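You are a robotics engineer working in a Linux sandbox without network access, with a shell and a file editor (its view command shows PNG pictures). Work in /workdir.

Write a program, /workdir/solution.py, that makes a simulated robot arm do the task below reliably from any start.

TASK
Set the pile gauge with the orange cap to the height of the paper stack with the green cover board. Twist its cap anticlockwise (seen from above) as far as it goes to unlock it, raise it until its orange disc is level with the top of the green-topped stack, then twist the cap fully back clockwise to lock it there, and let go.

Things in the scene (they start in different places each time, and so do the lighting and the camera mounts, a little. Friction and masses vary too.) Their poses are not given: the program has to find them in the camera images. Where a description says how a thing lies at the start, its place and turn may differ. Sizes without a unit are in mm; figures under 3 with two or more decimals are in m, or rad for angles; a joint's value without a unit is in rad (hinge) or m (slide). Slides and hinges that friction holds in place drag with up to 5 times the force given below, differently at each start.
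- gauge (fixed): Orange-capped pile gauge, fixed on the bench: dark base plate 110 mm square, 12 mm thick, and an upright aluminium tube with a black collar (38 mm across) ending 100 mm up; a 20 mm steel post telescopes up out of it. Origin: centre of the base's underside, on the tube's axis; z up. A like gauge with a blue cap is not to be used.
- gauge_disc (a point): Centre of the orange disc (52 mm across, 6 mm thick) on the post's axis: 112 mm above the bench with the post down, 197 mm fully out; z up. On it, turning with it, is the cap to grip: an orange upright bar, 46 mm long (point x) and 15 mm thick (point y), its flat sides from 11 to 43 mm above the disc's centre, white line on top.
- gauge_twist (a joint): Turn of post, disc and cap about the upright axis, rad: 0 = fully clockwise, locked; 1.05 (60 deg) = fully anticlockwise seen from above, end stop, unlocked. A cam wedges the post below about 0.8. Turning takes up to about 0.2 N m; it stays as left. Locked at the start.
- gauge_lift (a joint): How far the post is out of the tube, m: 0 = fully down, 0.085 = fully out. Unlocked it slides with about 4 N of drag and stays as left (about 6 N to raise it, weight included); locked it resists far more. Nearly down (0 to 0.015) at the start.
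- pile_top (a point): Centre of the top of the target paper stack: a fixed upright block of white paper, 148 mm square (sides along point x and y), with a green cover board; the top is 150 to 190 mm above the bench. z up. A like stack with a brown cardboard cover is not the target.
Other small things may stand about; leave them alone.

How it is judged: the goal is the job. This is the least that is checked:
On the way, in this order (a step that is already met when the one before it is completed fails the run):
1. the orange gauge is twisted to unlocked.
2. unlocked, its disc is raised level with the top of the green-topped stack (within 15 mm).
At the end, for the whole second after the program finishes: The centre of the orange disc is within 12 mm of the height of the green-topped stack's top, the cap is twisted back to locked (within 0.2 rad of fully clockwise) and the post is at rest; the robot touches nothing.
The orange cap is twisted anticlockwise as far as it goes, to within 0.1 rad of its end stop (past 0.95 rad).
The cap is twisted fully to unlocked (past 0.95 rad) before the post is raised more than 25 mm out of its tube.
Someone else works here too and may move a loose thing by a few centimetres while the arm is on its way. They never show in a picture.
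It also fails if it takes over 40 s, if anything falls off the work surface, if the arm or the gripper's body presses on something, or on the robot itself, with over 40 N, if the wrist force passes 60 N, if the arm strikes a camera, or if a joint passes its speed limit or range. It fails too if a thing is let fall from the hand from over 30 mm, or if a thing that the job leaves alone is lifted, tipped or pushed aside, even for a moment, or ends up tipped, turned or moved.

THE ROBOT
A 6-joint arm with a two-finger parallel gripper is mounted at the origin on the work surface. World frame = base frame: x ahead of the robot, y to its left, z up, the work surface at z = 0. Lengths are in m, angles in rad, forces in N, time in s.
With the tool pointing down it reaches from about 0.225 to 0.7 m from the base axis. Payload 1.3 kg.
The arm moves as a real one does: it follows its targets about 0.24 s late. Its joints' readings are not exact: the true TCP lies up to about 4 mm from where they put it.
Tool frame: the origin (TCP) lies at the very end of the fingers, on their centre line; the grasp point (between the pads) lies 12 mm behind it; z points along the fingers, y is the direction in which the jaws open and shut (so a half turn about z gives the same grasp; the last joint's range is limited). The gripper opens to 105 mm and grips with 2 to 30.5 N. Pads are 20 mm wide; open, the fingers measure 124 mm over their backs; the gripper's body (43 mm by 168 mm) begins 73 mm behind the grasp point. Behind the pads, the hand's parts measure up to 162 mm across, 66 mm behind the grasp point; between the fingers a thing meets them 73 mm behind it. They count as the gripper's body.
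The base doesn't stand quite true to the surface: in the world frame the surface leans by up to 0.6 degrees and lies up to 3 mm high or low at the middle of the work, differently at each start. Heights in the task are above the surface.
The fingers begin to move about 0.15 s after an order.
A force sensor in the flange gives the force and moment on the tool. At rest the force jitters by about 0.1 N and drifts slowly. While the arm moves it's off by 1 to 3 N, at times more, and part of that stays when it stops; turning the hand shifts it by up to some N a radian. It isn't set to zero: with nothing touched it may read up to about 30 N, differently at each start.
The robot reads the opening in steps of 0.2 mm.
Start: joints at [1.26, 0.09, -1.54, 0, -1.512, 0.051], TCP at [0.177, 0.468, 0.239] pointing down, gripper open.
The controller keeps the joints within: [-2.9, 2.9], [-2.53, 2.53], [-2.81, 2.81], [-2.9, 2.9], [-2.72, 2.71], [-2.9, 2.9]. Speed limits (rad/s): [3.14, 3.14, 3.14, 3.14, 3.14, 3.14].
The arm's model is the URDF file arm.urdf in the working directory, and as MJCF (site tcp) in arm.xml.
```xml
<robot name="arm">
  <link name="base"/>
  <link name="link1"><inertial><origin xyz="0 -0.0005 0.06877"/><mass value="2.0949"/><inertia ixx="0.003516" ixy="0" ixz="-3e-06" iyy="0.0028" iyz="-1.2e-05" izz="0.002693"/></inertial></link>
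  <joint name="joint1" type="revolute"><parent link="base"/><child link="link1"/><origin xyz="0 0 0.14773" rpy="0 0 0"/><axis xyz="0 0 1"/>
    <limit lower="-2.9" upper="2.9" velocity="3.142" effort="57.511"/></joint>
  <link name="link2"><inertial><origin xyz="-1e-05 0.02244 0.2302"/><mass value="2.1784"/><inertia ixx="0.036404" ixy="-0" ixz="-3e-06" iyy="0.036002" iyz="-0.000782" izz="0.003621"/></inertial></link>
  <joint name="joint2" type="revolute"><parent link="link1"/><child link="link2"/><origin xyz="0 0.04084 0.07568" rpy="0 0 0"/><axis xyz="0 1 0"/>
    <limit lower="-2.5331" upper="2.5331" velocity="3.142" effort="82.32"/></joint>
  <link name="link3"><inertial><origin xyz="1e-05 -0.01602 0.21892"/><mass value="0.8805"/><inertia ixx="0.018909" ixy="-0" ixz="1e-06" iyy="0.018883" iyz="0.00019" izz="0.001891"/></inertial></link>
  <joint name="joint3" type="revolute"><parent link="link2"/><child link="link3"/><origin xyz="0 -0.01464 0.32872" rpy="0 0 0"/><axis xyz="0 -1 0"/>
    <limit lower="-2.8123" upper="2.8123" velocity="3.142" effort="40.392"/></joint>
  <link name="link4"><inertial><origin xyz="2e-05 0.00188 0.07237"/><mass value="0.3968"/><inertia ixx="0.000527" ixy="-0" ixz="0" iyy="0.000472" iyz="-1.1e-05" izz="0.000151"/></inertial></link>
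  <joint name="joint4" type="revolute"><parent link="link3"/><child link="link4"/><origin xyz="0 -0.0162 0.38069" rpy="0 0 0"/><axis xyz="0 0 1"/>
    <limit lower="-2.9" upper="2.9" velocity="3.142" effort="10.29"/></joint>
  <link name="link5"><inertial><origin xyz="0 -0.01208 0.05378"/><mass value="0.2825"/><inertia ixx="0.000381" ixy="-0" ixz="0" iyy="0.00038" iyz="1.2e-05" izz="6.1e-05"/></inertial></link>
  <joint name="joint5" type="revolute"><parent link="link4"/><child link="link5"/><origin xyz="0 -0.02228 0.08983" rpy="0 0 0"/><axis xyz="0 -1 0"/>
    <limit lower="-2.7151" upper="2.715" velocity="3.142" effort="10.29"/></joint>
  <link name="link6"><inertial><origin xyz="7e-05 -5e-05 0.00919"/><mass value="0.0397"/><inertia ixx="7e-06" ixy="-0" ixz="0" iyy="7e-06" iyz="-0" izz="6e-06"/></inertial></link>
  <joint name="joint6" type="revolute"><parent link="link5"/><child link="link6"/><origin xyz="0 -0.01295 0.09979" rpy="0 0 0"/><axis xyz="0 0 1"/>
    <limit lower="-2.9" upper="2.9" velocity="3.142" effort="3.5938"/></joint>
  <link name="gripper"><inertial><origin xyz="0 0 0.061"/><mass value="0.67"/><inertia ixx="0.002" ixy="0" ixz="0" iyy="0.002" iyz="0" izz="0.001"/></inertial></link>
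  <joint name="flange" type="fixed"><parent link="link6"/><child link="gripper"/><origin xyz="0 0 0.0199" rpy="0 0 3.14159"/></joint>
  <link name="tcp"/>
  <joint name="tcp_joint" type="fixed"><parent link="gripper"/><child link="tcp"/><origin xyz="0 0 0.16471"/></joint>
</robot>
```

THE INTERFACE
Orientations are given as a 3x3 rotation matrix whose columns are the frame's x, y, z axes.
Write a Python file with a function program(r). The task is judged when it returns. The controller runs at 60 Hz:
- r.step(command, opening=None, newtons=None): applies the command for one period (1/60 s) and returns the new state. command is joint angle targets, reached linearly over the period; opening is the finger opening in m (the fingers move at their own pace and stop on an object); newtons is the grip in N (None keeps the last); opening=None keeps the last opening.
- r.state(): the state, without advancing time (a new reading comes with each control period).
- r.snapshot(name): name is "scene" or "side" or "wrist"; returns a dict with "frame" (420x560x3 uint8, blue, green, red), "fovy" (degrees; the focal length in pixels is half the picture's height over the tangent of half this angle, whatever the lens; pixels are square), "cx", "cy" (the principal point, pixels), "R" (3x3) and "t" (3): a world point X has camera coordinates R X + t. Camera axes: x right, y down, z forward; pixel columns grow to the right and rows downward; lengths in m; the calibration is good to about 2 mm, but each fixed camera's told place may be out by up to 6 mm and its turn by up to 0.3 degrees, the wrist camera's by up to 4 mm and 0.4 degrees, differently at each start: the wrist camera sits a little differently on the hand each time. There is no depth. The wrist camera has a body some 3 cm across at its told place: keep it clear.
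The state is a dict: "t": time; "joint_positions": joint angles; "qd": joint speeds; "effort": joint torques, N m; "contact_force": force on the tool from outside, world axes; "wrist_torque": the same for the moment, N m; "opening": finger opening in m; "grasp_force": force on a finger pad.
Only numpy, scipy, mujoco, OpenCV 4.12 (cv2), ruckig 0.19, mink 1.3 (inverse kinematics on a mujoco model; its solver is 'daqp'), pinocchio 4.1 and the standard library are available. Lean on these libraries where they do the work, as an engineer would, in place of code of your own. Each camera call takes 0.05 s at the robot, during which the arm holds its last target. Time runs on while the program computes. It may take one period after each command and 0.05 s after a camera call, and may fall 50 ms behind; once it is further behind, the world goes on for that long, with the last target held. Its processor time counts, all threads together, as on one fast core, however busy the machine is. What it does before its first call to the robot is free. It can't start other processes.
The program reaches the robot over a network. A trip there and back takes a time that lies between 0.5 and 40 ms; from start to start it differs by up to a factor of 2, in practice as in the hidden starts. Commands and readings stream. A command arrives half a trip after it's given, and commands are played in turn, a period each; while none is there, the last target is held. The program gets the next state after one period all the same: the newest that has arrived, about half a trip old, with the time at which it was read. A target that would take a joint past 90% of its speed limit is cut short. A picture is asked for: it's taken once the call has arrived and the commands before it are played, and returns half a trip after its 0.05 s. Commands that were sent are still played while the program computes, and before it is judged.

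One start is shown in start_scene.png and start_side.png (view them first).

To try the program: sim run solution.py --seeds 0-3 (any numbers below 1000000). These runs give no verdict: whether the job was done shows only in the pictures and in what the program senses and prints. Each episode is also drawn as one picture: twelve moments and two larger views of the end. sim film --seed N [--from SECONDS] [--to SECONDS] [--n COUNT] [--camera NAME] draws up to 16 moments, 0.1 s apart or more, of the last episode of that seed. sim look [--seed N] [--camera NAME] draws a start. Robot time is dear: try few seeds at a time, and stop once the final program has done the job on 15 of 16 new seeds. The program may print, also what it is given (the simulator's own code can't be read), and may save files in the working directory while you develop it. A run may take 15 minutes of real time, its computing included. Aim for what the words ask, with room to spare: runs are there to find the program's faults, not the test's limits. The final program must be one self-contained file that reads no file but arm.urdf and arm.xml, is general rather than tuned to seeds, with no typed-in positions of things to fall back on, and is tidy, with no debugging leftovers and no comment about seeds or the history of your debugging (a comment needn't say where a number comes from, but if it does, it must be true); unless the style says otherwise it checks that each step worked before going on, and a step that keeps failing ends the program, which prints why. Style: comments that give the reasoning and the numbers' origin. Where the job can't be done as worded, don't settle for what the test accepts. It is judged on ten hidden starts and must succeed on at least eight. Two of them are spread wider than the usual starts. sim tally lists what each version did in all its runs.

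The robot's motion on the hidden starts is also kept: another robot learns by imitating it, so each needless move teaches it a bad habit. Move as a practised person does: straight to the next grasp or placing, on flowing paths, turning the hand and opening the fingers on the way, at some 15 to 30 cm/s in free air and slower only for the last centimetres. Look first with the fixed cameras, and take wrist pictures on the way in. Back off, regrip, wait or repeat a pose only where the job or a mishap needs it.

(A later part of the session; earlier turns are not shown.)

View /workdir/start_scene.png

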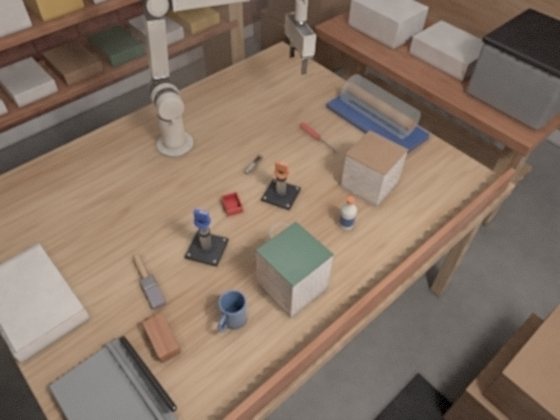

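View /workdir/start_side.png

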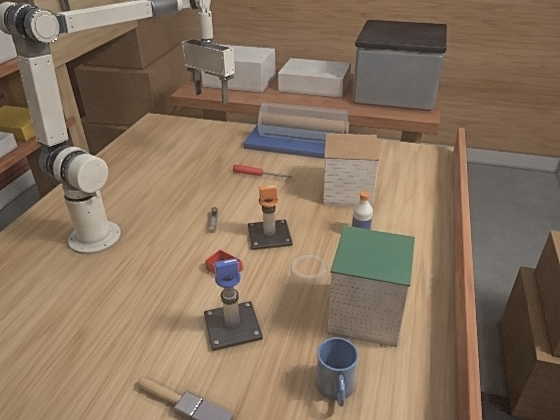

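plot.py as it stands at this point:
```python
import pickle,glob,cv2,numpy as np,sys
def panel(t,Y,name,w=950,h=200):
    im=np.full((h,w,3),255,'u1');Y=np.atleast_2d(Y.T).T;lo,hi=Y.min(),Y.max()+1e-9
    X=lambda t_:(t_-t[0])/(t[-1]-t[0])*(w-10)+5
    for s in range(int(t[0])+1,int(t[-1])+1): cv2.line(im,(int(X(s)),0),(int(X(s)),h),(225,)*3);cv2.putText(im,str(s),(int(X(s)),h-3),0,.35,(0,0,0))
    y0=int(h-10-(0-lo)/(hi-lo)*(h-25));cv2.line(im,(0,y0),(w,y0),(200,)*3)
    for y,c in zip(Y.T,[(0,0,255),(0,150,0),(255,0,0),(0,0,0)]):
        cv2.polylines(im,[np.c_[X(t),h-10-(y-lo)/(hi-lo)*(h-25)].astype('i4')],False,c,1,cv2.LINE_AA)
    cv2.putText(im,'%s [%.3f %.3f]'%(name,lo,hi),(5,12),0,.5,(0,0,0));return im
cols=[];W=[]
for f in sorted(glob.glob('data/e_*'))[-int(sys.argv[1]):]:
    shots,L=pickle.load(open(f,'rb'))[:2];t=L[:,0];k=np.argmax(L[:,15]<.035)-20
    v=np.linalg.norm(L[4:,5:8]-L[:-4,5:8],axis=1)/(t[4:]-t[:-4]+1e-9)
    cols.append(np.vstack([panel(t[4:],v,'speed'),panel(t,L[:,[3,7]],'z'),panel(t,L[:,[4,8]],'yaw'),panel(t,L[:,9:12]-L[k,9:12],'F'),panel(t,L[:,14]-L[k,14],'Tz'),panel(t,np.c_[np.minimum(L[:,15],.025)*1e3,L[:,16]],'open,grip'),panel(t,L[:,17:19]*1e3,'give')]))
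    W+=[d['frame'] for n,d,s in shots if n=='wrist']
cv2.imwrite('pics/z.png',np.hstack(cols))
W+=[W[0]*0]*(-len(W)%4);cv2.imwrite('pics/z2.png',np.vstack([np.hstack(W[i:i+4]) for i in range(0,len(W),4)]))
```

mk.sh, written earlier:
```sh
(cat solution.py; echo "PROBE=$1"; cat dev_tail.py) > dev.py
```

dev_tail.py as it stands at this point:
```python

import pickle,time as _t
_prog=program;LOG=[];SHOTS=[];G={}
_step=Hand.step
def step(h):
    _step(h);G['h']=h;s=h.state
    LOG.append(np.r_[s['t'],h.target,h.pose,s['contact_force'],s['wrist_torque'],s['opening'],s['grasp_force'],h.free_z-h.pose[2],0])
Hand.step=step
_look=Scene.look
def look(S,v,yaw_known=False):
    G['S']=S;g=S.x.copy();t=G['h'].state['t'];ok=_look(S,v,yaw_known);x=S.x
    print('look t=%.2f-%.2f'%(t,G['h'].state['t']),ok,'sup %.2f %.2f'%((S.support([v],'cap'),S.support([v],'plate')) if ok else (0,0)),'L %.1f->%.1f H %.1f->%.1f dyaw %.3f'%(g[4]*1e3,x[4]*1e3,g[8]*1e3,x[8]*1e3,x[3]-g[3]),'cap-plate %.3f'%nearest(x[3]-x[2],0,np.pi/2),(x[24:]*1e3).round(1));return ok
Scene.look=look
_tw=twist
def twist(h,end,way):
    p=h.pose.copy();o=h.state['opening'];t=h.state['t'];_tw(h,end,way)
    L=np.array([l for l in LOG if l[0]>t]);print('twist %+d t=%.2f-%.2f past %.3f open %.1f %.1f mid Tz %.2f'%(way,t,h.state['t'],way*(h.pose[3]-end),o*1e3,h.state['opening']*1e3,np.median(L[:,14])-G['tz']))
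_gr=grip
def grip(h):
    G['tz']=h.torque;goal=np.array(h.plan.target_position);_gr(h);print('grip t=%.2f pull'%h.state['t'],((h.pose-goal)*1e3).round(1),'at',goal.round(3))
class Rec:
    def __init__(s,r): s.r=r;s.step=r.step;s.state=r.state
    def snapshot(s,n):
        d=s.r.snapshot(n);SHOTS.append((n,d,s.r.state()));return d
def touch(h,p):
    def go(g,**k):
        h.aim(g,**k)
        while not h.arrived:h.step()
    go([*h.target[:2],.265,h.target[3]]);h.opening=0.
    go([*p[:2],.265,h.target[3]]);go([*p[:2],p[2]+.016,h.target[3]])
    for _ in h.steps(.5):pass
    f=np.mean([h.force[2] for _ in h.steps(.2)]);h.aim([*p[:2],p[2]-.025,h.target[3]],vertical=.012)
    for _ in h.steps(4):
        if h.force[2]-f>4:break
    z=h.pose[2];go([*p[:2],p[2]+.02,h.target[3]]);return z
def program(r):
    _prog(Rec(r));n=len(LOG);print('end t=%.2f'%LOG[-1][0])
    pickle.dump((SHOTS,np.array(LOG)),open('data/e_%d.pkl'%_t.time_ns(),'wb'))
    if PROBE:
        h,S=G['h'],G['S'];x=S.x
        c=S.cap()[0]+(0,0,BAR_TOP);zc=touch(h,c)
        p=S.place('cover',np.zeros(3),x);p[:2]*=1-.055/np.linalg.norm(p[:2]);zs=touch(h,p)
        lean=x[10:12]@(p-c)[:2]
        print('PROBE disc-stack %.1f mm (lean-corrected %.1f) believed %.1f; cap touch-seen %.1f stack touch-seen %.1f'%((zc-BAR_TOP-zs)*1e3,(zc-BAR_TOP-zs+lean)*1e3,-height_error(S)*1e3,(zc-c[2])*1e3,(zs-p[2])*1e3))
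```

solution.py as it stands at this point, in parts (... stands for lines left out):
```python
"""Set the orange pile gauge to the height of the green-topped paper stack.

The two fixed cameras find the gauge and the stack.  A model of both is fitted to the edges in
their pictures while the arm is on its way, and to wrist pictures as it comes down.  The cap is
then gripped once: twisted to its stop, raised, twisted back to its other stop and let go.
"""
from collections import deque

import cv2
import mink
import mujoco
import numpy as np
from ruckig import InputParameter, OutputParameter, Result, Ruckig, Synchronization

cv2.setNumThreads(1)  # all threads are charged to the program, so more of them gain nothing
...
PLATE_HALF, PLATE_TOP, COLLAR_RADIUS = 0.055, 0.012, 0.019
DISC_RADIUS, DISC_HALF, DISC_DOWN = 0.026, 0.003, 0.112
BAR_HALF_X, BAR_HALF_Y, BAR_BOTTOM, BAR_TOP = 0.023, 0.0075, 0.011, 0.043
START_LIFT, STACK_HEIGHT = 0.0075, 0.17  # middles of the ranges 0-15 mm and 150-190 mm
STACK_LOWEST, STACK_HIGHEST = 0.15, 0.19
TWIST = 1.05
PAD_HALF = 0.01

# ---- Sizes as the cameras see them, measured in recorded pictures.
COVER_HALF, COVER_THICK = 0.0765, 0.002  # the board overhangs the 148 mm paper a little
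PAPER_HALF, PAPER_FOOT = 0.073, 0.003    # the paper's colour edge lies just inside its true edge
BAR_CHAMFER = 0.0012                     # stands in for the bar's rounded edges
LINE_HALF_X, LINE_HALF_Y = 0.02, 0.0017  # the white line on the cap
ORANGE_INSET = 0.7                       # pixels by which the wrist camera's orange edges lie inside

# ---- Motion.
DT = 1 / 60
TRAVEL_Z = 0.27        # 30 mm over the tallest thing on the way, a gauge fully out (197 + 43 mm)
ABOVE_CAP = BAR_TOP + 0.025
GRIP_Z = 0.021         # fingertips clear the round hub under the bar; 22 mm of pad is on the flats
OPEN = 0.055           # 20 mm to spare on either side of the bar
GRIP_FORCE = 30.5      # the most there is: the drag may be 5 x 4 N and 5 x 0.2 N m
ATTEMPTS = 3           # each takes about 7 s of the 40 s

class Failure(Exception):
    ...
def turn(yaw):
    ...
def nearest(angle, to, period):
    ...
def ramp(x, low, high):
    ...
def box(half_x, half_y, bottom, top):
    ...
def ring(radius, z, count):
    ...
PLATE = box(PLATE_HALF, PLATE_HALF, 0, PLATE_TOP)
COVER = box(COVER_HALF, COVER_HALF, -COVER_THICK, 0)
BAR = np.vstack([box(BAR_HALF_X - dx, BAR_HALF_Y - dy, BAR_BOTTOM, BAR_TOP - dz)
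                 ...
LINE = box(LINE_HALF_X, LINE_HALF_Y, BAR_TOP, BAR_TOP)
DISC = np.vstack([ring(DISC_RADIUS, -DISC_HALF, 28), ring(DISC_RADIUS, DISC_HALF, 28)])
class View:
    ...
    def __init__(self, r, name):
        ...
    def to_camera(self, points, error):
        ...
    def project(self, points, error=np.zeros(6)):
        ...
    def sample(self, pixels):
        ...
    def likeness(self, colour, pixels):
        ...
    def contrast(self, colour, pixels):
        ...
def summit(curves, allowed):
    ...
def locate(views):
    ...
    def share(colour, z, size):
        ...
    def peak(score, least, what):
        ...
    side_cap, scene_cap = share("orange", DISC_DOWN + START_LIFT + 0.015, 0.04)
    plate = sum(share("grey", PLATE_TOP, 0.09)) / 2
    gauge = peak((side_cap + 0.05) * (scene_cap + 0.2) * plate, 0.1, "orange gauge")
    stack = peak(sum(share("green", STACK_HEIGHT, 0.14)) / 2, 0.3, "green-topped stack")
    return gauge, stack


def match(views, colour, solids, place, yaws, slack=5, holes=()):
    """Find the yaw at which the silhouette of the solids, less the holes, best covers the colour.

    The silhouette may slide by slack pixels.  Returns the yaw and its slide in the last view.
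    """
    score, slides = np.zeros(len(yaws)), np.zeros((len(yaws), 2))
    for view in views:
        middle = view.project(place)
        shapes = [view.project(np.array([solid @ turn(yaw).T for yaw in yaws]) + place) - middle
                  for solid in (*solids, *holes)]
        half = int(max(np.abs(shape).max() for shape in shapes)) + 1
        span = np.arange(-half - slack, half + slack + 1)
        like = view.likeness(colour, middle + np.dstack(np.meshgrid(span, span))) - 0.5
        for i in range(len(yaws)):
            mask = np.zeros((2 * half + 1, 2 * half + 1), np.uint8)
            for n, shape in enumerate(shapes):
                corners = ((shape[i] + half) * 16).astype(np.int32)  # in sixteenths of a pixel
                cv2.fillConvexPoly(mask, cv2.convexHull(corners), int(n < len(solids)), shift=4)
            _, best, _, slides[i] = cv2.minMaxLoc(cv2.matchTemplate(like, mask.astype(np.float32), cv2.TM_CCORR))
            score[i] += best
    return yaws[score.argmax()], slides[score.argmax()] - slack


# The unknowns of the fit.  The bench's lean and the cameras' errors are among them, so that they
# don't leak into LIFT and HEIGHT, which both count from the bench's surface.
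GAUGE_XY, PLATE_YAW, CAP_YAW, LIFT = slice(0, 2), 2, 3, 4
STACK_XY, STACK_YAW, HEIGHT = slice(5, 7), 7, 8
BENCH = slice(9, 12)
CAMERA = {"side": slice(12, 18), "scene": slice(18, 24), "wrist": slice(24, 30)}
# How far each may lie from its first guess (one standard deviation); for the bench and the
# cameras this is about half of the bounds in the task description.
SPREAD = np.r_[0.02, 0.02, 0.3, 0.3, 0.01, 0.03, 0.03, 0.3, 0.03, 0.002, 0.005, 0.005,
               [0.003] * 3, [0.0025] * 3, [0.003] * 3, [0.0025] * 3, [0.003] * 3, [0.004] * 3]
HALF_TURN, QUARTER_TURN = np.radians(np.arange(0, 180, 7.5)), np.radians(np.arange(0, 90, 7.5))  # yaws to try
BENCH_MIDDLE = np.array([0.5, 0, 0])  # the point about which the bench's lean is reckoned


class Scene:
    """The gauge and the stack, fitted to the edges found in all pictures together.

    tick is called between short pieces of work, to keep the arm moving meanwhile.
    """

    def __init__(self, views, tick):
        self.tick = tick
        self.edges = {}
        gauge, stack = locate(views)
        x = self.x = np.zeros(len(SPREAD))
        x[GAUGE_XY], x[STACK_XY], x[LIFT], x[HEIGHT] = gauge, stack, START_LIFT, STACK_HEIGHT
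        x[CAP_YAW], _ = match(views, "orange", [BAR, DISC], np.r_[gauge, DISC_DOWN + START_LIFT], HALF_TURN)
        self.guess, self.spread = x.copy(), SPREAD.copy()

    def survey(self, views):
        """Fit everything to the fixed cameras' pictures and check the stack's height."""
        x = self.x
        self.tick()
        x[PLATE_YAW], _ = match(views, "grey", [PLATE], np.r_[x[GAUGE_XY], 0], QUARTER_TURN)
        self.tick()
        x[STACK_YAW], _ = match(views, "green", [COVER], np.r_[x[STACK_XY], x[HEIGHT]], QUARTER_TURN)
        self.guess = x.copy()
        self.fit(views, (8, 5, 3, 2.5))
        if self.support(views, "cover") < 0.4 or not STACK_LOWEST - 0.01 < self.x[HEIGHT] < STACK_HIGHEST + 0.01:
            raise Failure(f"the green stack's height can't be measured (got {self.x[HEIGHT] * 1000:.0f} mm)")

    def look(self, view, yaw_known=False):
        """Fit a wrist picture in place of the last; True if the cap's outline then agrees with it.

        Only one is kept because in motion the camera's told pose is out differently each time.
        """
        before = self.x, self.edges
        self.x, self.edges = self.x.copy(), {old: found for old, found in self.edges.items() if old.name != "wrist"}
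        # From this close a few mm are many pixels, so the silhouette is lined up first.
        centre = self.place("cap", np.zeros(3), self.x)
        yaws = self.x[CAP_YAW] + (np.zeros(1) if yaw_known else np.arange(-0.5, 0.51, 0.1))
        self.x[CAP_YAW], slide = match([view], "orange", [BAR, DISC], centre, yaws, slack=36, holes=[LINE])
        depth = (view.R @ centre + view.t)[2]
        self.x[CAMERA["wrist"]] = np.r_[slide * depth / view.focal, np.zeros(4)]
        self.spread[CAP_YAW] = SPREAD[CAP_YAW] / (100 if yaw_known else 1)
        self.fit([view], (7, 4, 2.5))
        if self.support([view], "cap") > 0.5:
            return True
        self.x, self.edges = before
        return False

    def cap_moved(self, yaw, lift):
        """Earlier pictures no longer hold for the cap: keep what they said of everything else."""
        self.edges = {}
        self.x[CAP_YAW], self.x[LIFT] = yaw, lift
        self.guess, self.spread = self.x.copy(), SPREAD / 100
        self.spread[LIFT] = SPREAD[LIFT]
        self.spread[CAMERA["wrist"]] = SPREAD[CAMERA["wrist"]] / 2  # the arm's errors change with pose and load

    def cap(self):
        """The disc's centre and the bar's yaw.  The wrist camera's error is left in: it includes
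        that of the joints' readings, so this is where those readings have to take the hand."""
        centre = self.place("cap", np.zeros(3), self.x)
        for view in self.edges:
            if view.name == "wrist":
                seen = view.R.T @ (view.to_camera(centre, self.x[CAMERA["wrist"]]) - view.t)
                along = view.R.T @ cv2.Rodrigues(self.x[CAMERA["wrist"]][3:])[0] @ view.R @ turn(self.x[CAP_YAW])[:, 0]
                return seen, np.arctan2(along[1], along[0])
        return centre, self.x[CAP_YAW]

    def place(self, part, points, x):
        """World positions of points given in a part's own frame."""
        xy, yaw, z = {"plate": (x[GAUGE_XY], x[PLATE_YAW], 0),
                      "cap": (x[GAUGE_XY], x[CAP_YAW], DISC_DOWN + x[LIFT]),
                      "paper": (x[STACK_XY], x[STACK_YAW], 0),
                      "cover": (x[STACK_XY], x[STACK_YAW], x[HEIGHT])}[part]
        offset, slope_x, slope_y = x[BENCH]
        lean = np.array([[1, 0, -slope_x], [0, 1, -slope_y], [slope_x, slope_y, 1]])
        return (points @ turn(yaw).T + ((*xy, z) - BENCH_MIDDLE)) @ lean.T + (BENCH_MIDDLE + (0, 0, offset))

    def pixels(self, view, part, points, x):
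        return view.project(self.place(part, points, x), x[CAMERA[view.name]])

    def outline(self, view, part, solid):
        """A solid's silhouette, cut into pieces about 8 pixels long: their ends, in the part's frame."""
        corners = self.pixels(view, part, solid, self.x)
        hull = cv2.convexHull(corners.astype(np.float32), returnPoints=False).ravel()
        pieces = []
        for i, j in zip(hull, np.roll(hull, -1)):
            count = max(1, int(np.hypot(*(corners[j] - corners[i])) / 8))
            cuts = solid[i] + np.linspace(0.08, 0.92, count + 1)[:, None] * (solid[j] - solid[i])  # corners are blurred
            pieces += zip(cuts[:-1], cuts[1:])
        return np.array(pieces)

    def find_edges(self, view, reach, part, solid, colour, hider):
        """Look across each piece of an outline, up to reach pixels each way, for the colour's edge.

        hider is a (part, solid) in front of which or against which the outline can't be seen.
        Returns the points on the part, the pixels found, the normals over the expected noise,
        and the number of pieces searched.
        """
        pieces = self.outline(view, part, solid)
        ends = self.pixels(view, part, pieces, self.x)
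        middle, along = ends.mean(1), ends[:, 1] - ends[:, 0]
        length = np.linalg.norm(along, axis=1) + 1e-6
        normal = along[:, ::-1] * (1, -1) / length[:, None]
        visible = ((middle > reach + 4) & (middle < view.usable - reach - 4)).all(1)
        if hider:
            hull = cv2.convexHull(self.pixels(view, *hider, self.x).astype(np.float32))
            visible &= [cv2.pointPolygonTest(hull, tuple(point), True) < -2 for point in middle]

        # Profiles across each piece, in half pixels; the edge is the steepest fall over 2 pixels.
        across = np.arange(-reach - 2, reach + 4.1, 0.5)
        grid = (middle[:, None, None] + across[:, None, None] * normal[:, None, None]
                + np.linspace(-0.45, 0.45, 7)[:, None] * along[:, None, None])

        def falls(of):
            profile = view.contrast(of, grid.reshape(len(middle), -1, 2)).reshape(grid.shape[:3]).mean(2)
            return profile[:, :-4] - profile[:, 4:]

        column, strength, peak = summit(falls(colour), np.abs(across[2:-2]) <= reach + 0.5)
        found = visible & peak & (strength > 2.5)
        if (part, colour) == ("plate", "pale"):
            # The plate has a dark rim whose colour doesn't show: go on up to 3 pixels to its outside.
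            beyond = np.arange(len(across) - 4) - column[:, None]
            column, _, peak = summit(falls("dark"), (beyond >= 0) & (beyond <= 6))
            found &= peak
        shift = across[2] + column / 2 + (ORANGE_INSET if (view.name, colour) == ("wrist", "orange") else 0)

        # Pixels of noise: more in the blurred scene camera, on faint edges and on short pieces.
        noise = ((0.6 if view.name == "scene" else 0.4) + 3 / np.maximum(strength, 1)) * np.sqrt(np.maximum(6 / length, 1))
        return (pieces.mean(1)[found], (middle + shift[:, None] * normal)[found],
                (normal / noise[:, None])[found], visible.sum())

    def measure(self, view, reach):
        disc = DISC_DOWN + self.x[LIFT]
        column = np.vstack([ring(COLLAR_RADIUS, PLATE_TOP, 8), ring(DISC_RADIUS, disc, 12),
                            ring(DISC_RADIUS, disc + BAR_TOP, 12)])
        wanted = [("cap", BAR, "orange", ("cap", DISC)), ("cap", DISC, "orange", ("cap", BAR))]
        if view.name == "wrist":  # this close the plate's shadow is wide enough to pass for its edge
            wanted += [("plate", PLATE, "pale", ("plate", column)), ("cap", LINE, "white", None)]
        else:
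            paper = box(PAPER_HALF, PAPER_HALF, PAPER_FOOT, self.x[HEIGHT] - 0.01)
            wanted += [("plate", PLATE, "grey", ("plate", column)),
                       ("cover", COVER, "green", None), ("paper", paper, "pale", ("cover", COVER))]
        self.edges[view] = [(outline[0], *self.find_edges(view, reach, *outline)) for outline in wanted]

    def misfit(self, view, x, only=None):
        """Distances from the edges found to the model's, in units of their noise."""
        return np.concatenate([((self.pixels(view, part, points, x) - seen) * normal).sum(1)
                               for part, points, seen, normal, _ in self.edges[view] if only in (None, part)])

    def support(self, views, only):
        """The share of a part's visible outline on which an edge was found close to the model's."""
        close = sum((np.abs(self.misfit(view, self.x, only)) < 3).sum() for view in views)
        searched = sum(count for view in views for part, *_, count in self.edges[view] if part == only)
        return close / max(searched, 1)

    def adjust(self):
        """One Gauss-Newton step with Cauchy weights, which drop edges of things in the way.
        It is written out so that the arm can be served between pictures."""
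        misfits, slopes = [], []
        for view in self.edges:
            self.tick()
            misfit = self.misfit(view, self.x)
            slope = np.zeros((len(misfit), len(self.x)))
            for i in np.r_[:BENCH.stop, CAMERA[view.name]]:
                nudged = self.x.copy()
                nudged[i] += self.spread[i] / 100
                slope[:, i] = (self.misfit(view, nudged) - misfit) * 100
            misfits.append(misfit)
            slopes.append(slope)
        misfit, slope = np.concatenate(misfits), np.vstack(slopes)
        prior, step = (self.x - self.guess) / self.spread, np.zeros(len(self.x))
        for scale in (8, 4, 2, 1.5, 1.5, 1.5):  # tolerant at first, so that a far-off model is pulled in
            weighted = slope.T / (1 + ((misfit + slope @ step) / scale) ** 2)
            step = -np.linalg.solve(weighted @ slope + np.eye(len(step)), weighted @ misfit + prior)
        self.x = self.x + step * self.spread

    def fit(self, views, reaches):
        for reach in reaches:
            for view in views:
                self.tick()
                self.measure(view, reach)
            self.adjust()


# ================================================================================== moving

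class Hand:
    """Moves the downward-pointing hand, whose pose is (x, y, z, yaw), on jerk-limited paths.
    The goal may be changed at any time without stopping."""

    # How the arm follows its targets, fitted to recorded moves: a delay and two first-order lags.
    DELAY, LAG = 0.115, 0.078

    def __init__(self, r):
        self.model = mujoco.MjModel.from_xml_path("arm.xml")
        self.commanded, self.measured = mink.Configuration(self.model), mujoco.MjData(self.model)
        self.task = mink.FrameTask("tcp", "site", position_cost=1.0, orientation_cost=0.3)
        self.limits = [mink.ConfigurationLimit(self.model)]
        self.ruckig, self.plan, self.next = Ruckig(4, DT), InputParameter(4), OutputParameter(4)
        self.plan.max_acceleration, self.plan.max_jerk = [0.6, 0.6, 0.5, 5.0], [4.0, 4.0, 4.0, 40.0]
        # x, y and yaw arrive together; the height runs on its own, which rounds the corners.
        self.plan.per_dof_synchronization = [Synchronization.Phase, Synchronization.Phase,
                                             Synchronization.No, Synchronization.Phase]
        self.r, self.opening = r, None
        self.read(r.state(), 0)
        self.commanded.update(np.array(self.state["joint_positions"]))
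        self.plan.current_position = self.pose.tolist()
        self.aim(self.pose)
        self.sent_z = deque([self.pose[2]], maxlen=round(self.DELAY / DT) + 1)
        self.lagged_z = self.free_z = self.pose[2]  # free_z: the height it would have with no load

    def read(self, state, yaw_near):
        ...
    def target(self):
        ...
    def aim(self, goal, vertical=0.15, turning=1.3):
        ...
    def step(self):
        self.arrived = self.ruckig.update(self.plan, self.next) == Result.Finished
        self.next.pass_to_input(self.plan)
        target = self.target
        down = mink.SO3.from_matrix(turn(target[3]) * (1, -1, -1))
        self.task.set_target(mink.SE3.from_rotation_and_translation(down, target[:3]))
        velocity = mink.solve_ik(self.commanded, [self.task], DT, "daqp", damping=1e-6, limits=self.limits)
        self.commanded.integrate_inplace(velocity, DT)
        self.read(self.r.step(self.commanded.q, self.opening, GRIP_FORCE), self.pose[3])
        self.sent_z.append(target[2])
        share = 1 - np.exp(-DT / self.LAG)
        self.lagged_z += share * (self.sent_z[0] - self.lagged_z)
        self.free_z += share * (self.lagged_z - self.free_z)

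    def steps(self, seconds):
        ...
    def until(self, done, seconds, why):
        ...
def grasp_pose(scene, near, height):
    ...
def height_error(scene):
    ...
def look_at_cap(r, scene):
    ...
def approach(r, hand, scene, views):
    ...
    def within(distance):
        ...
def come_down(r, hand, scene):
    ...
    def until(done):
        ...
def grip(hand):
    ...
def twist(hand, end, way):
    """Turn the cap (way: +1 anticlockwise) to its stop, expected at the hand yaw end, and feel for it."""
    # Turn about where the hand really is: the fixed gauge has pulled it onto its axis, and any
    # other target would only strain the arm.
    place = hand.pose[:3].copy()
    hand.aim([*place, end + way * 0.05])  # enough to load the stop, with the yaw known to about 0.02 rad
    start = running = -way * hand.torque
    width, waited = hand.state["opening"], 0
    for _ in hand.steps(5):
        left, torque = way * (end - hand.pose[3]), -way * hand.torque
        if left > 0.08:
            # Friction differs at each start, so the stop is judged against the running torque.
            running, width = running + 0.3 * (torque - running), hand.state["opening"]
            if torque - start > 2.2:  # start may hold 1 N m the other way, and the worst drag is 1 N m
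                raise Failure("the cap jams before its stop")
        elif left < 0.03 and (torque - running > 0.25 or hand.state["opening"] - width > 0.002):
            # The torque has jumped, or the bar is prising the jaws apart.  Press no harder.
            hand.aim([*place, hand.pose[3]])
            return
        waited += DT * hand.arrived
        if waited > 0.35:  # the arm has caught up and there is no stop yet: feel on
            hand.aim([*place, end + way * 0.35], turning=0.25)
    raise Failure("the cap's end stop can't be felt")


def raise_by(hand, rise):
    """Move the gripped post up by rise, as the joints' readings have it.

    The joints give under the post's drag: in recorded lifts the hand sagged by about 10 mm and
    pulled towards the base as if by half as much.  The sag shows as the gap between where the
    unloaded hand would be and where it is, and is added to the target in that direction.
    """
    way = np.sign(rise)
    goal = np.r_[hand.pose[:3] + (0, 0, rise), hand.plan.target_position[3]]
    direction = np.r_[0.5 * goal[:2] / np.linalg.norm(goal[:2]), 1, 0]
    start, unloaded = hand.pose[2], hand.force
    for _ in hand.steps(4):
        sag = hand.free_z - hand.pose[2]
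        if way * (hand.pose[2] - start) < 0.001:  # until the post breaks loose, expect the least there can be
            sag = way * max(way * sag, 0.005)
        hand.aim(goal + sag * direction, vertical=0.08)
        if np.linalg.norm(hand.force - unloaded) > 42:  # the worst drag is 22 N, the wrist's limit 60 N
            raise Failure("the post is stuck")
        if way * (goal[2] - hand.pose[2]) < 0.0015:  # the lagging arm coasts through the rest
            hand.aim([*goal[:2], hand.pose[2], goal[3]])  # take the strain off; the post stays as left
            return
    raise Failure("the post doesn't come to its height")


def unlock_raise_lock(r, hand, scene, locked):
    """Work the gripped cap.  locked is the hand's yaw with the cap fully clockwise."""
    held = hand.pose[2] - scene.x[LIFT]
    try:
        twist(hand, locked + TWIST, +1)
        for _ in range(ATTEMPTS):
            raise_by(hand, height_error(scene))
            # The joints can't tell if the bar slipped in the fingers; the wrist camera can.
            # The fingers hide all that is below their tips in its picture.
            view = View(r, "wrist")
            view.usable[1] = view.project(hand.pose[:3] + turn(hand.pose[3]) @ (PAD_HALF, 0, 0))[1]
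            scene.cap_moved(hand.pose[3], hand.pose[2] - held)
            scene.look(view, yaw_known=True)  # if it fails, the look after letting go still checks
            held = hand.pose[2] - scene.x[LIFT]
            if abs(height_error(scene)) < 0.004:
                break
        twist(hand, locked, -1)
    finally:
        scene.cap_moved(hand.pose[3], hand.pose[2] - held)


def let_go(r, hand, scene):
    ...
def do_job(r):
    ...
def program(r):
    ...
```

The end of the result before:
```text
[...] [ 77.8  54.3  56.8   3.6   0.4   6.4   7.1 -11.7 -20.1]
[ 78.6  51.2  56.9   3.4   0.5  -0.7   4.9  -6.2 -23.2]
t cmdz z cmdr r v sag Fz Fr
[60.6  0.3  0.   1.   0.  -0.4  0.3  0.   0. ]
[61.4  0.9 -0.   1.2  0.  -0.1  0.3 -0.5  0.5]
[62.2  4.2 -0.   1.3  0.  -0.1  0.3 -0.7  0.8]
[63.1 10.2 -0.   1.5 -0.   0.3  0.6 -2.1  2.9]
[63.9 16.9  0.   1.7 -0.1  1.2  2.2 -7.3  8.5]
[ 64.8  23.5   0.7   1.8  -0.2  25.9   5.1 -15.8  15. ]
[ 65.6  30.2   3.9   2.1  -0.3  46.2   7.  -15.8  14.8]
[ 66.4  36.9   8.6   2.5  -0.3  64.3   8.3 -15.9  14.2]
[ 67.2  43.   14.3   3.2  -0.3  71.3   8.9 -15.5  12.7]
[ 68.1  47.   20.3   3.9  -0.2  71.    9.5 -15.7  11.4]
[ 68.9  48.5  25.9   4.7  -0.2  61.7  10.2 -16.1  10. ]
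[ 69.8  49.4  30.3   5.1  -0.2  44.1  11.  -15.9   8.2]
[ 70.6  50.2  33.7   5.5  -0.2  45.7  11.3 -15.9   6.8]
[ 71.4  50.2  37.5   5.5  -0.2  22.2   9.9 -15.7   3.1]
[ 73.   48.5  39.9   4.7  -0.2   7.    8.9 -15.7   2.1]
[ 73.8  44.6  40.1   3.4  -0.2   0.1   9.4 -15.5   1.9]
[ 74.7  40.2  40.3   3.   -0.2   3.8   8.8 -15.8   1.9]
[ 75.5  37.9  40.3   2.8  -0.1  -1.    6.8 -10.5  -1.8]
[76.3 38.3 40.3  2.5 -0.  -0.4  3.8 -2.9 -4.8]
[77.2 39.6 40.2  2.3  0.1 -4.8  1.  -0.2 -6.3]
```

```bash
cd /workdir; python - <<'E'
s=open('solution.py').read()
def rep(a,b):
    global s
    assert s.count(a)==1,a
    s=s.replace(a,b)
def cut(a,b,new):
    global s
    i=s.index(a);j=s.index(b,i);s=s[:i]+new+s[j:]
rep('from collections import deque\n\n','')
cut('    # How the arm follows its targets','    def __init__(self, r):\n        self.model','')
cut('        self.sent_z = deque','\n    def read','''        # brace shifts the target to make up for a load; offset follows it smoothly.
        self.brace, self.offset = np.zeros(3), np.zeros(3)
''')
cut('        self.sent_z.append','\n    def steps','')
rep('''        target = self.target
''','''        self.offset += (self.brace - self.offset) * DT / 0.12
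        target = self.target
''')
rep('(down, target[:3])','(down, target[:3] + self.offset)')
cut('def raise_by','def unlock_raise_lock','''def raise_by(hand, rise):
    """Move the gripped post up by rise, as the joints' readings have it.

    The joints give under the post's drag: in recorded lifts by 0.6 mm a newton, with a pull
    towards the base as if by a third of that.  The target is shifted by slightly less, so that
    the post can't overshoot, and creeps on if the post then stops short.
    """
    way = np.sign(rise)
    goal = np.r_[hand.pose[:3] + (0, 0, rise), hand.plan.target_position[3]]
    direction = np.r_[goal[:2] / np.linalg.norm(goal[:2]) / 3, 1]
    unloaded, waited = hand.force, 0
    hand.aim(goal, vertical=0.08)
    try:
        for _ in hand.steps(4):
            load = unloaded - hand.force
            if np.linalg.norm(load) > 42:  # the worst drag is 22 N, the wrist's limit 60 N
                raise Failure("the post is stuck")
            if way * (goal[2] - hand.pose[2]) < 0.002:  # the lagging arm coasts through the rest
                return
            waited += DT * hand.arrived
            hand.brace = direction * (0.0005 * load[2] + way * 0.015 * max(waited - CATCH_UP, 0))
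        raise Failure("the post doesn't come to its height")
    finally:
        hand.brace = np.zeros(3)  # take the strain off; the post stays as left


''')
rep('if waited > 0.35:','if waited > CATCH_UP:')
rep('TRAVEL_Z = 0.27 ','CATCH_UP = 0.35        # s for the arm, which follows about 0.24 s late, to reach a target at rest\nTRAVEL_Z = 0.27 ')
rep("ORANGE_INSET = 0.7                       # pixels by which the wrist camera's orange edges lie inside","WRIST_INSET = 0.6                        # pixels by which cap and plate look too small to the wrist camera")
rep('(ORANGE_INSET if (view.name, colour) == ("wrist", "orange") else 0)','(WRIST_INSET if view.name == "wrist" and colour != "white" else 0)')
cut('def match(','# The unknowns of the fit','''def match(views, colour, solids, place, yaws, slack=5, stride=1, holes=()):
    """Find the yaw at which the silhouette of the solids, less the holes, best covers the colour.

    Every stride-th pixel is used, and the silhouette may slide by slack of those.  Returns the
    yaw and the slide in the last view, in pixels.
    """
    score, slides = np.zeros(len(yaws)), np.zeros((len(yaws), 2))
    for view in views:
        middle = view.project(place)
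        shapes = [(view.project(np.array([solid @ turn(yaw).T for yaw in yaws]) + place) - middle) / stride
                  for solid in (*solids, *holes)]
        half = int(max(np.abs(shape).max() for shape in shapes)) + 1
        span = stride * np.arange(-half - slack, half + slack + 1)
        like = view.likeness(colour, middle + np.dstack(np.meshgrid(span, span))) - 0.5
        for i in range(len(yaws)):
            mask = np.zeros((2 * half + 1, 2 * half + 1), np.uint8)
            for n, shape in enumerate(shapes):
                corners = ((shape[i] + half) * 16).astype(np.int32)  # in sixteenths of a pixel
                cv2.fillConvexPoly(mask, cv2.convexHull(corners), int(n < len(solids)), shift=4)
            _, best, _, slides[i] = cv2.minMaxLoc(cv2.matchTemplate(like, mask.astype(np.float32), cv2.TM_CCORR))
            score[i] += best
    return yaws[score.argmax()], stride * (slides[score.argmax()] - slack)


''')
rep('slack=36, holes','slack=14, stride=3, holes')
rep('''            view.usable[1] = view.project(hand.pose''','''            hand.step()  # for a reading as new as the picture
            view.usable[1] = view.project(hand.pose''')
rep('''            scene.cap_moved(hand.pose[3], hand.pose[2] - held)
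            scene.look(view, yaw_known=True)  # if it fails, the look after letting go still checks
            held = hand.pose[2] - scene.x[LIFT]
''','''            lift = hand.pose[2] - held
            scene.cap_moved(hand.pose[3], lift)
            scene.look(view, yaw_known=True)  # if it fails, the look after letting go still checks
            held += lift - scene.x[LIFT]
''')
open('solution.py','w').write(s)
t=open('dev_tail.py').read().replace('h.free_z-h.pose[2]','h.offset[2]');open('dev_tail.py','w').write(t)
E
sh mk.sh 1; sim run dev.py --seeds 6-11; python plot.py 2
```

View /workdir/pics/z.png

```text
seed 6: ran (29.42 s, 0.15 s of it while the program computed)
  peaks (forces smoothed over 0.04 s; joint_speed as a share of its limit): {'wrist_N': 20.21, 'joint_speed': 0.41}
  printed:
    look t=2.17-2.45 True sup 0.79 0.96 L 16.4->14.7 H 179.4->176.6 dyaw -0.052 cap-plate -0.005 [ 2.8  0.4 -3.8  1.  -8.  -2.3]
    look t=2.70-2.98 True sup 0.89 1.00 L 14.7->14.0 H 176.6->176.0 dyaw 0.005 cap-plate 0.001 [ 2.7  0.5 -3.1  2.8 -7.9 -2.5]
    grip t=3.80 pull [ 0.4  1.   0.3 -0.6] at [ 0.494  0.071  0.152 -0.358]
    twist +1 t=3.80-5.23 past 0.010 open 14.9 14.9 mid Tz -0.24
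    look t=7.13-7.23 True sup 0.86 0.97 L 65.6->64.9 H 176.0->176.0 dyaw -0.000 cap-plate -0.507 [ 5.   0.7 -3.3  2.4 -7.1 -3.2]
    twist -1 t=7.23-8.68 past 0.011 open 14.9 14.9 mid Tz 0.39
    look t=9.80-9.98 True sup 0.84 0.96 L 70.3->70.2 H 176.0->176.0 dyaw 0.003 cap-plate -0.008 [ 1.9  0.3 -3.9  0.6 -6.6 -2.2]
    Attempt failed: the disc is +6.2 mm from the stack's top, the cap -0.01 rad from locked.
    look t=10.38-10.56 True sup 0.86 0.94 L 70.2->70.0 H 176.0->176.0 dyaw 0.002 cap-plate -0.007 [ 2.   0.5 -4.1  1.  -6.8 -2.6]
    grip t=11.49 pull [0.4 1.  0.3 0.6] at [ 0.493  0.071  0.209 -0.364]
    twist +1 t=11.49-12.93 past 0.009 open 14.9 14.9 mid Tz -0.25
    look t=13.74-13.84 True sup 0.93 0.95 L 65.0->68.9 H 176.0->176.0 dyaw -0.000 cap-plate -0.506 [ 4.8  0.3 -3.4  1.  -6.7 -3. ]
    look t=15.09-15.19 True sup 0.93 0.93 L 64.1->64.8 H 176.0->176.0 dyaw -0.000 cap-plate -0.507 [ 4.8  0.2 -3.3  1.  -6.8 -3.1]
    twist -1 t=15.19-16.66 past 0.008 open 14.9 14.9 mid Tz 0.38
    look t=17.77-17.96 True sup 0.87 0.96 L 63.8->59.6 H 176.0->176.0 dyaw -0.002 cap-plate -0.011 [ 2.   0.3 -3.7  0.3 -6.6 -2.5]
    Done: the disc is -4.4 mm from the stack's top, the cap -0.01 rad from locked.
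    end t=17.96
    PROBE disc-stack -5.1 mm (lean-corrected -4.3) believed -4.4; cap touch-seen -0.9 stack touch-seen 2.5
seed 7: ran (23.23 s, 0.14 s of it while the program computed)
  peaks (forces smoothed over 0.04 s; joint_speed as a share of its limit): {'wrist_N': 20.8, 'joint_speed': 0.41}
  printed:
    look t=3.24-3.51 True sup 0.78 0.98 L 11.2->10.2 H 164.6->164.8 dyaw 0.044 cap-plate 0.006 [  1.7   0.1  -0.1   7.1 -11.   -3.1]
    look t=3.88-4.15 True sup 0.89 0.97 L 10.2->11.6 H 164.8->165.1 dyaw -0.004 cap-plate 0.001 [ 0.9  0.1  0.4  7.1 -8.8 -2.4]
    grip t=4.88 pull [-0.2 -0.9  0.4 -1.3] at [ 0.428 -0.183  0.144 -0.325]
    twist +1 t=4.88-6.28 past 0.010 open 14.9 14.9 mid Tz -0.22
    look t=8.12-8.22 True sup 1.00 0.98 L 52.3->55.1 H 165.1->165.1 dyaw -0.000 cap-plate -0.506 [2.2 0.6 0.7 8.1 0.6 0. ]
    twist -1 t=8.22-9.72 past 0.021 open 15.1 14.9 mid Tz 0.35
    look t=10.80-10.97 True sup 0.86 0.96 L 55.6->52.4 H 165.1->165.1 dyaw 0.018 cap-plate -0.002 [ 0.9  0.  -0.2  6.3 -8.  -2.2]
    Done: the disc is -0.7 mm from the stack's top, the cap -0.00 rad from locked.
    end t=10.97
    PROBE disc-stack 1.4 mm (lean-corrected 2.9) believed -0.7; cap touch-seen 0.9 stack touch-seen -3.3
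seed 8: ran (21.63 s, 0.05 s of it while the program computed)
  peaks (forces smoothed over 0.04 s; joint_speed as a share of its limit): {'wrist_N': 22.1, 'joint_speed': 0.41}
  printed:
    look t=1.93-2.21 True sup 0.87 0.96 L 9.2->7.5 H 159.3->159.5 dyaw 0.149 cap-plate -0.011 [-4.   0.6 -1.2  4.9 -2.4  0.3]
    look t=2.51-2.78 True sup 0.83 0.96 L 7.5->7.2 H 159.5->158.8 dyaw 0.020 cap-plate 0.011 [-4.8  1.4 -0.6  5.7  1.   1.6]
    grip t=3.58 pull [ 0.4 -0.9  0.3 -1. ] at [0.447 0.123 0.141 0.354]
    twist +1 t=3.58-4.97 past 0.003 open 14.9 14.9 mid Tz -0.10
    look t=6.77-6.87 True sup 0.93 1.00 L 46.2->47.5 H 158.8->158.8 dyaw -0.000 cap-plate -0.506 [-0.7 -1.1 -1.3  4.7  2.7  1.2]
    twist -1 t=6.87-8.32 past 0.014 open 15.1 14.9 mid Tz 0.17
    look t=9.42-9.59 True sup 0.83 0.96 L 47.9->46.6 H 158.8->158.8 dyaw 0.009 cap-plate 0.003 [-4.3  1.  -2.1  3.7 -0.   0.9]
    Done: the disc is -0.2 mm from the stack's top, the cap -0.01 rad from locked.
    end t=9.59
    PROBE disc-stack -0.0 mm (lean-corrected 0.6) believed -0.2; cap touch-seen 0.8 stack touch-seen 1.8
seed 9: ran (24.15 s, 0.05 s of it while the program computed)
  peaks (forces smoothed over 0.04 s; joint_speed as a share of its limit): {'wrist_N': 19.92, 'joint_speed': 0.41}
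  printed:
    look t=3.34-3.62 True sup 0.80 0.96 L 7.5->7.8 H 151.3->148.5 dyaw 0.109 cap-plate 0.015 [ 5.5 -0.  -2.7  9.4 -3.8 -1.7]
    look t=3.91-4.19 True sup 0.89 0.98 L 7.8->8.8 H 148.5->149.4 dyaw -0.006 cap-plate 0.009 [ 4.3 -0.2 -1.7 10.2 -0.1 -0.8]
    grip t=4.99 pull [-0.8  2.4  0.3 -0.4] at [ 0.544 -0.242  0.144  0.34 ]
    twist +1 t=4.99-6.39 past 0.003 open 14.9 14.9 mid Tz -0.26
    look t=7.79-7.89 True sup 1.00 1.00 L 37.1->37.8 H 149.4->149.4 dyaw -0.000 cap-plate -0.508 [ 5.8  2.8 -0.   8.7  1.8 -1. ]
    twist -1 t=7.89-9.34 past 0.014 open 15.1 14.9 mid Tz -0.00
    look t=10.46-10.63 True sup 0.87 0.94 L 40.6->39.4 H 149.4->149.4 dyaw 0.012 cap-plate 0.006 [ 3.9 -0.  -3.   9.   1.5 -1. ]
    Done: the disc is +1.4 mm from the stack's top, the cap -0.00 rad from locked.
    end t=10.63
    PROBE disc-stack 3.3 mm (lean-corrected 2.5) believed 1.4; cap touch-seen 0.5 stack touch-seen 2.0
seed 10: ran (31.02 s, 0.05 s of it while the program computed)
  peaks (forces smoothed over 0.04 s; joint_speed as a share of its limit): {'wrist_N': 19.98, 'joint_speed': 0.41}
  printed:
    look t=2.01-2.31 True sup 0.81 0.96 L 11.0->11.5 H 166.4->164.9 dyaw 0.034 cap-plate 0.040 [ 4.3 -0.2 -0.4  1.3 -9.3 -3.4]
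    look t=2.66-2.95 True sup 0.85 0.98 L 11.5->10.1 H 164.9->164.8 dyaw -0.041 cap-plate -0.000 [ 3.5 -0.8 -0.1  2.8 -8.  -3.4]
    grip t=3.78 pull [-0.9 -2.2  0.2  0.3] at [ 0.519  0.077  0.143 -0.418]
    twist +1 t=3.78-5.22 past 0.005 open 14.9 14.9 mid Tz 0.10
    look t=6.42-6.52 True sup 0.93 0.98 L 56.0->57.6 H 164.8->164.8 dyaw -0.000 cap-plate -0.514 [ 6.1  2.9  1.5  0.3 -8.6 -4.3]
    look t=7.67-7.78 True sup 0.93 1.00 L 55.0->59.6 H 164.8->164.8 dyaw -0.000 cap-plate -0.516 [ 6.2  2.8  1.5  0.2 -8.8 -4.1]
    look t=9.45-9.55 True sup 0.93 0.95 L 51.1->51.1 H 164.8->164.8 dyaw -0.000 cap-plate -0.516 [ 6.2  2.9  1.7  0.3 -9.  -4.2]
    twist -1 t=9.55-11.00 past 0.010 open 14.9 14.9 mid Tz 0.62
    look t=12.15-12.34 True sup 0.84 0.96 L 49.7->43.4 H 164.8->164.8 dyaw 0.008 cap-plate -0.001 [ 2.4 -1.5 -0.5  1.3 -6.4 -2.8]
    Attempt failed: the disc is -9.4 mm from the stack's top, the cap -0.00 rad from locked.
    look t=12.74-12.93 True sup 0.86 0.96 L 43.4->43.1 H 164.8->164.8 dyaw 0.001 cap-plate -0.001 [ 2.4 -1.3 -0.6  1.5 -6.5 -3. ]
    grip t=13.83 pull [-1.  -2.5  0.3 -0.2] at [ 0.519  0.077  0.177 -0.418]
    twist +1 t=13.83-15.25 past 0.004 open 14.9 14.9 mid Tz 0.10
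    look t=16.27-16.38 True sup 0.93 1.00 L 52.2->56.4 H 164.8->164.8 dyaw 0.000 cap-plate -0.513 [ 5.9  2.7  1.6 -0.5 -8.3 -4.1]
    twist -1 t=16.38-17.82 past 0.010 open 14.9 14.9 mid Tz 0.73
    look t=18.96-19.15 True sup 0.86 0.98 L 57.2->53.4 H 164.8->164.8 dyaw 0.004 cap-plate -0.006 [ 2.2 -1.9 -0.7  0.1 -6.1 -2.8]
    Done: the disc is +0.6 mm from the stack's top, the cap -0.01 rad from locked.
    end t=19.15
    PROBE disc-stack 1.9 mm (lean-corrected 3.4) believed 0.6; cap touch-seen 3.4 stack touch-seen 0.4
seed 11: ran (23.27 s, 0.06 s of it while the program computed)
  peaks (forces smoothed over 0.04 s; joint_speed as a share of its limit): {'wrist_N': 19.43, 'joint_speed': 0.41}
  printed:
    look t=3.58-3.87 True sup 0.88 1.00 L 5.6->2.8 H 157.5->155.6 dyaw -0.039 cap-plate -0.010 [ 0.1 -0.2  3.3  5.3  6.6  1.8]
    look t=4.22-4.50 True sup 0.84 0.97 L 2.8->2.8 H 155.6->155.6 dyaw 0.002 cap-plate -0.008 [-1.  -0.2  3.   4.3  8.1  2.5]
    grip t=5.27 pull [-0.7  2.9 -0.3  0.3] at [ 0.399 -0.293  0.132  0.221]
    twist +1 t=5.27-6.72 past 0.012 open 14.9 14.9 mid Tz -0.22
    look t=8.13-8.23 True sup 0.93 0.98 L 44.0->41.6 H 155.6->155.6 dyaw -0.000 cap-plate -0.518 [3.3 0.3 2.  1.8 8.4 1.6]
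    twist -1 t=8.23-9.63 past -0.001 open 15.1 14.9 mid Tz 0.25
    look t=10.75-10.93 True sup 0.87 0.96 L 44.2->45.8 H 155.6->155.6 dyaw 0.000 cap-plate -0.007 [-1.9  0.1  0.8  3.1  8.9  2.7]
    Done: the disc is +2.2 mm from the stack's top, the cap +0.00 rad from locked.
    end t=10.93
    PROBE disc-stack 0.3 mm (lean-corrected 2.6) believed 2.2; cap touch-seen 1.5 stack touch-seen -0.5
seed 6 drawn, picture: /workdir/pics/film_41_6.png
seed 7 drawn, picture: /workdir/pics/film_41_7.png
seed 8 drawn, picture: /workdir/pics/film_41_8.png
seed 9 drawn, picture: /workdir/pics/film_41_9.png
seed 10 drawn, picture: /workdir/pics/film_41_10.png
seed 11 drawn, picture: /workdir/pics/film_41_11.png
6 run
```

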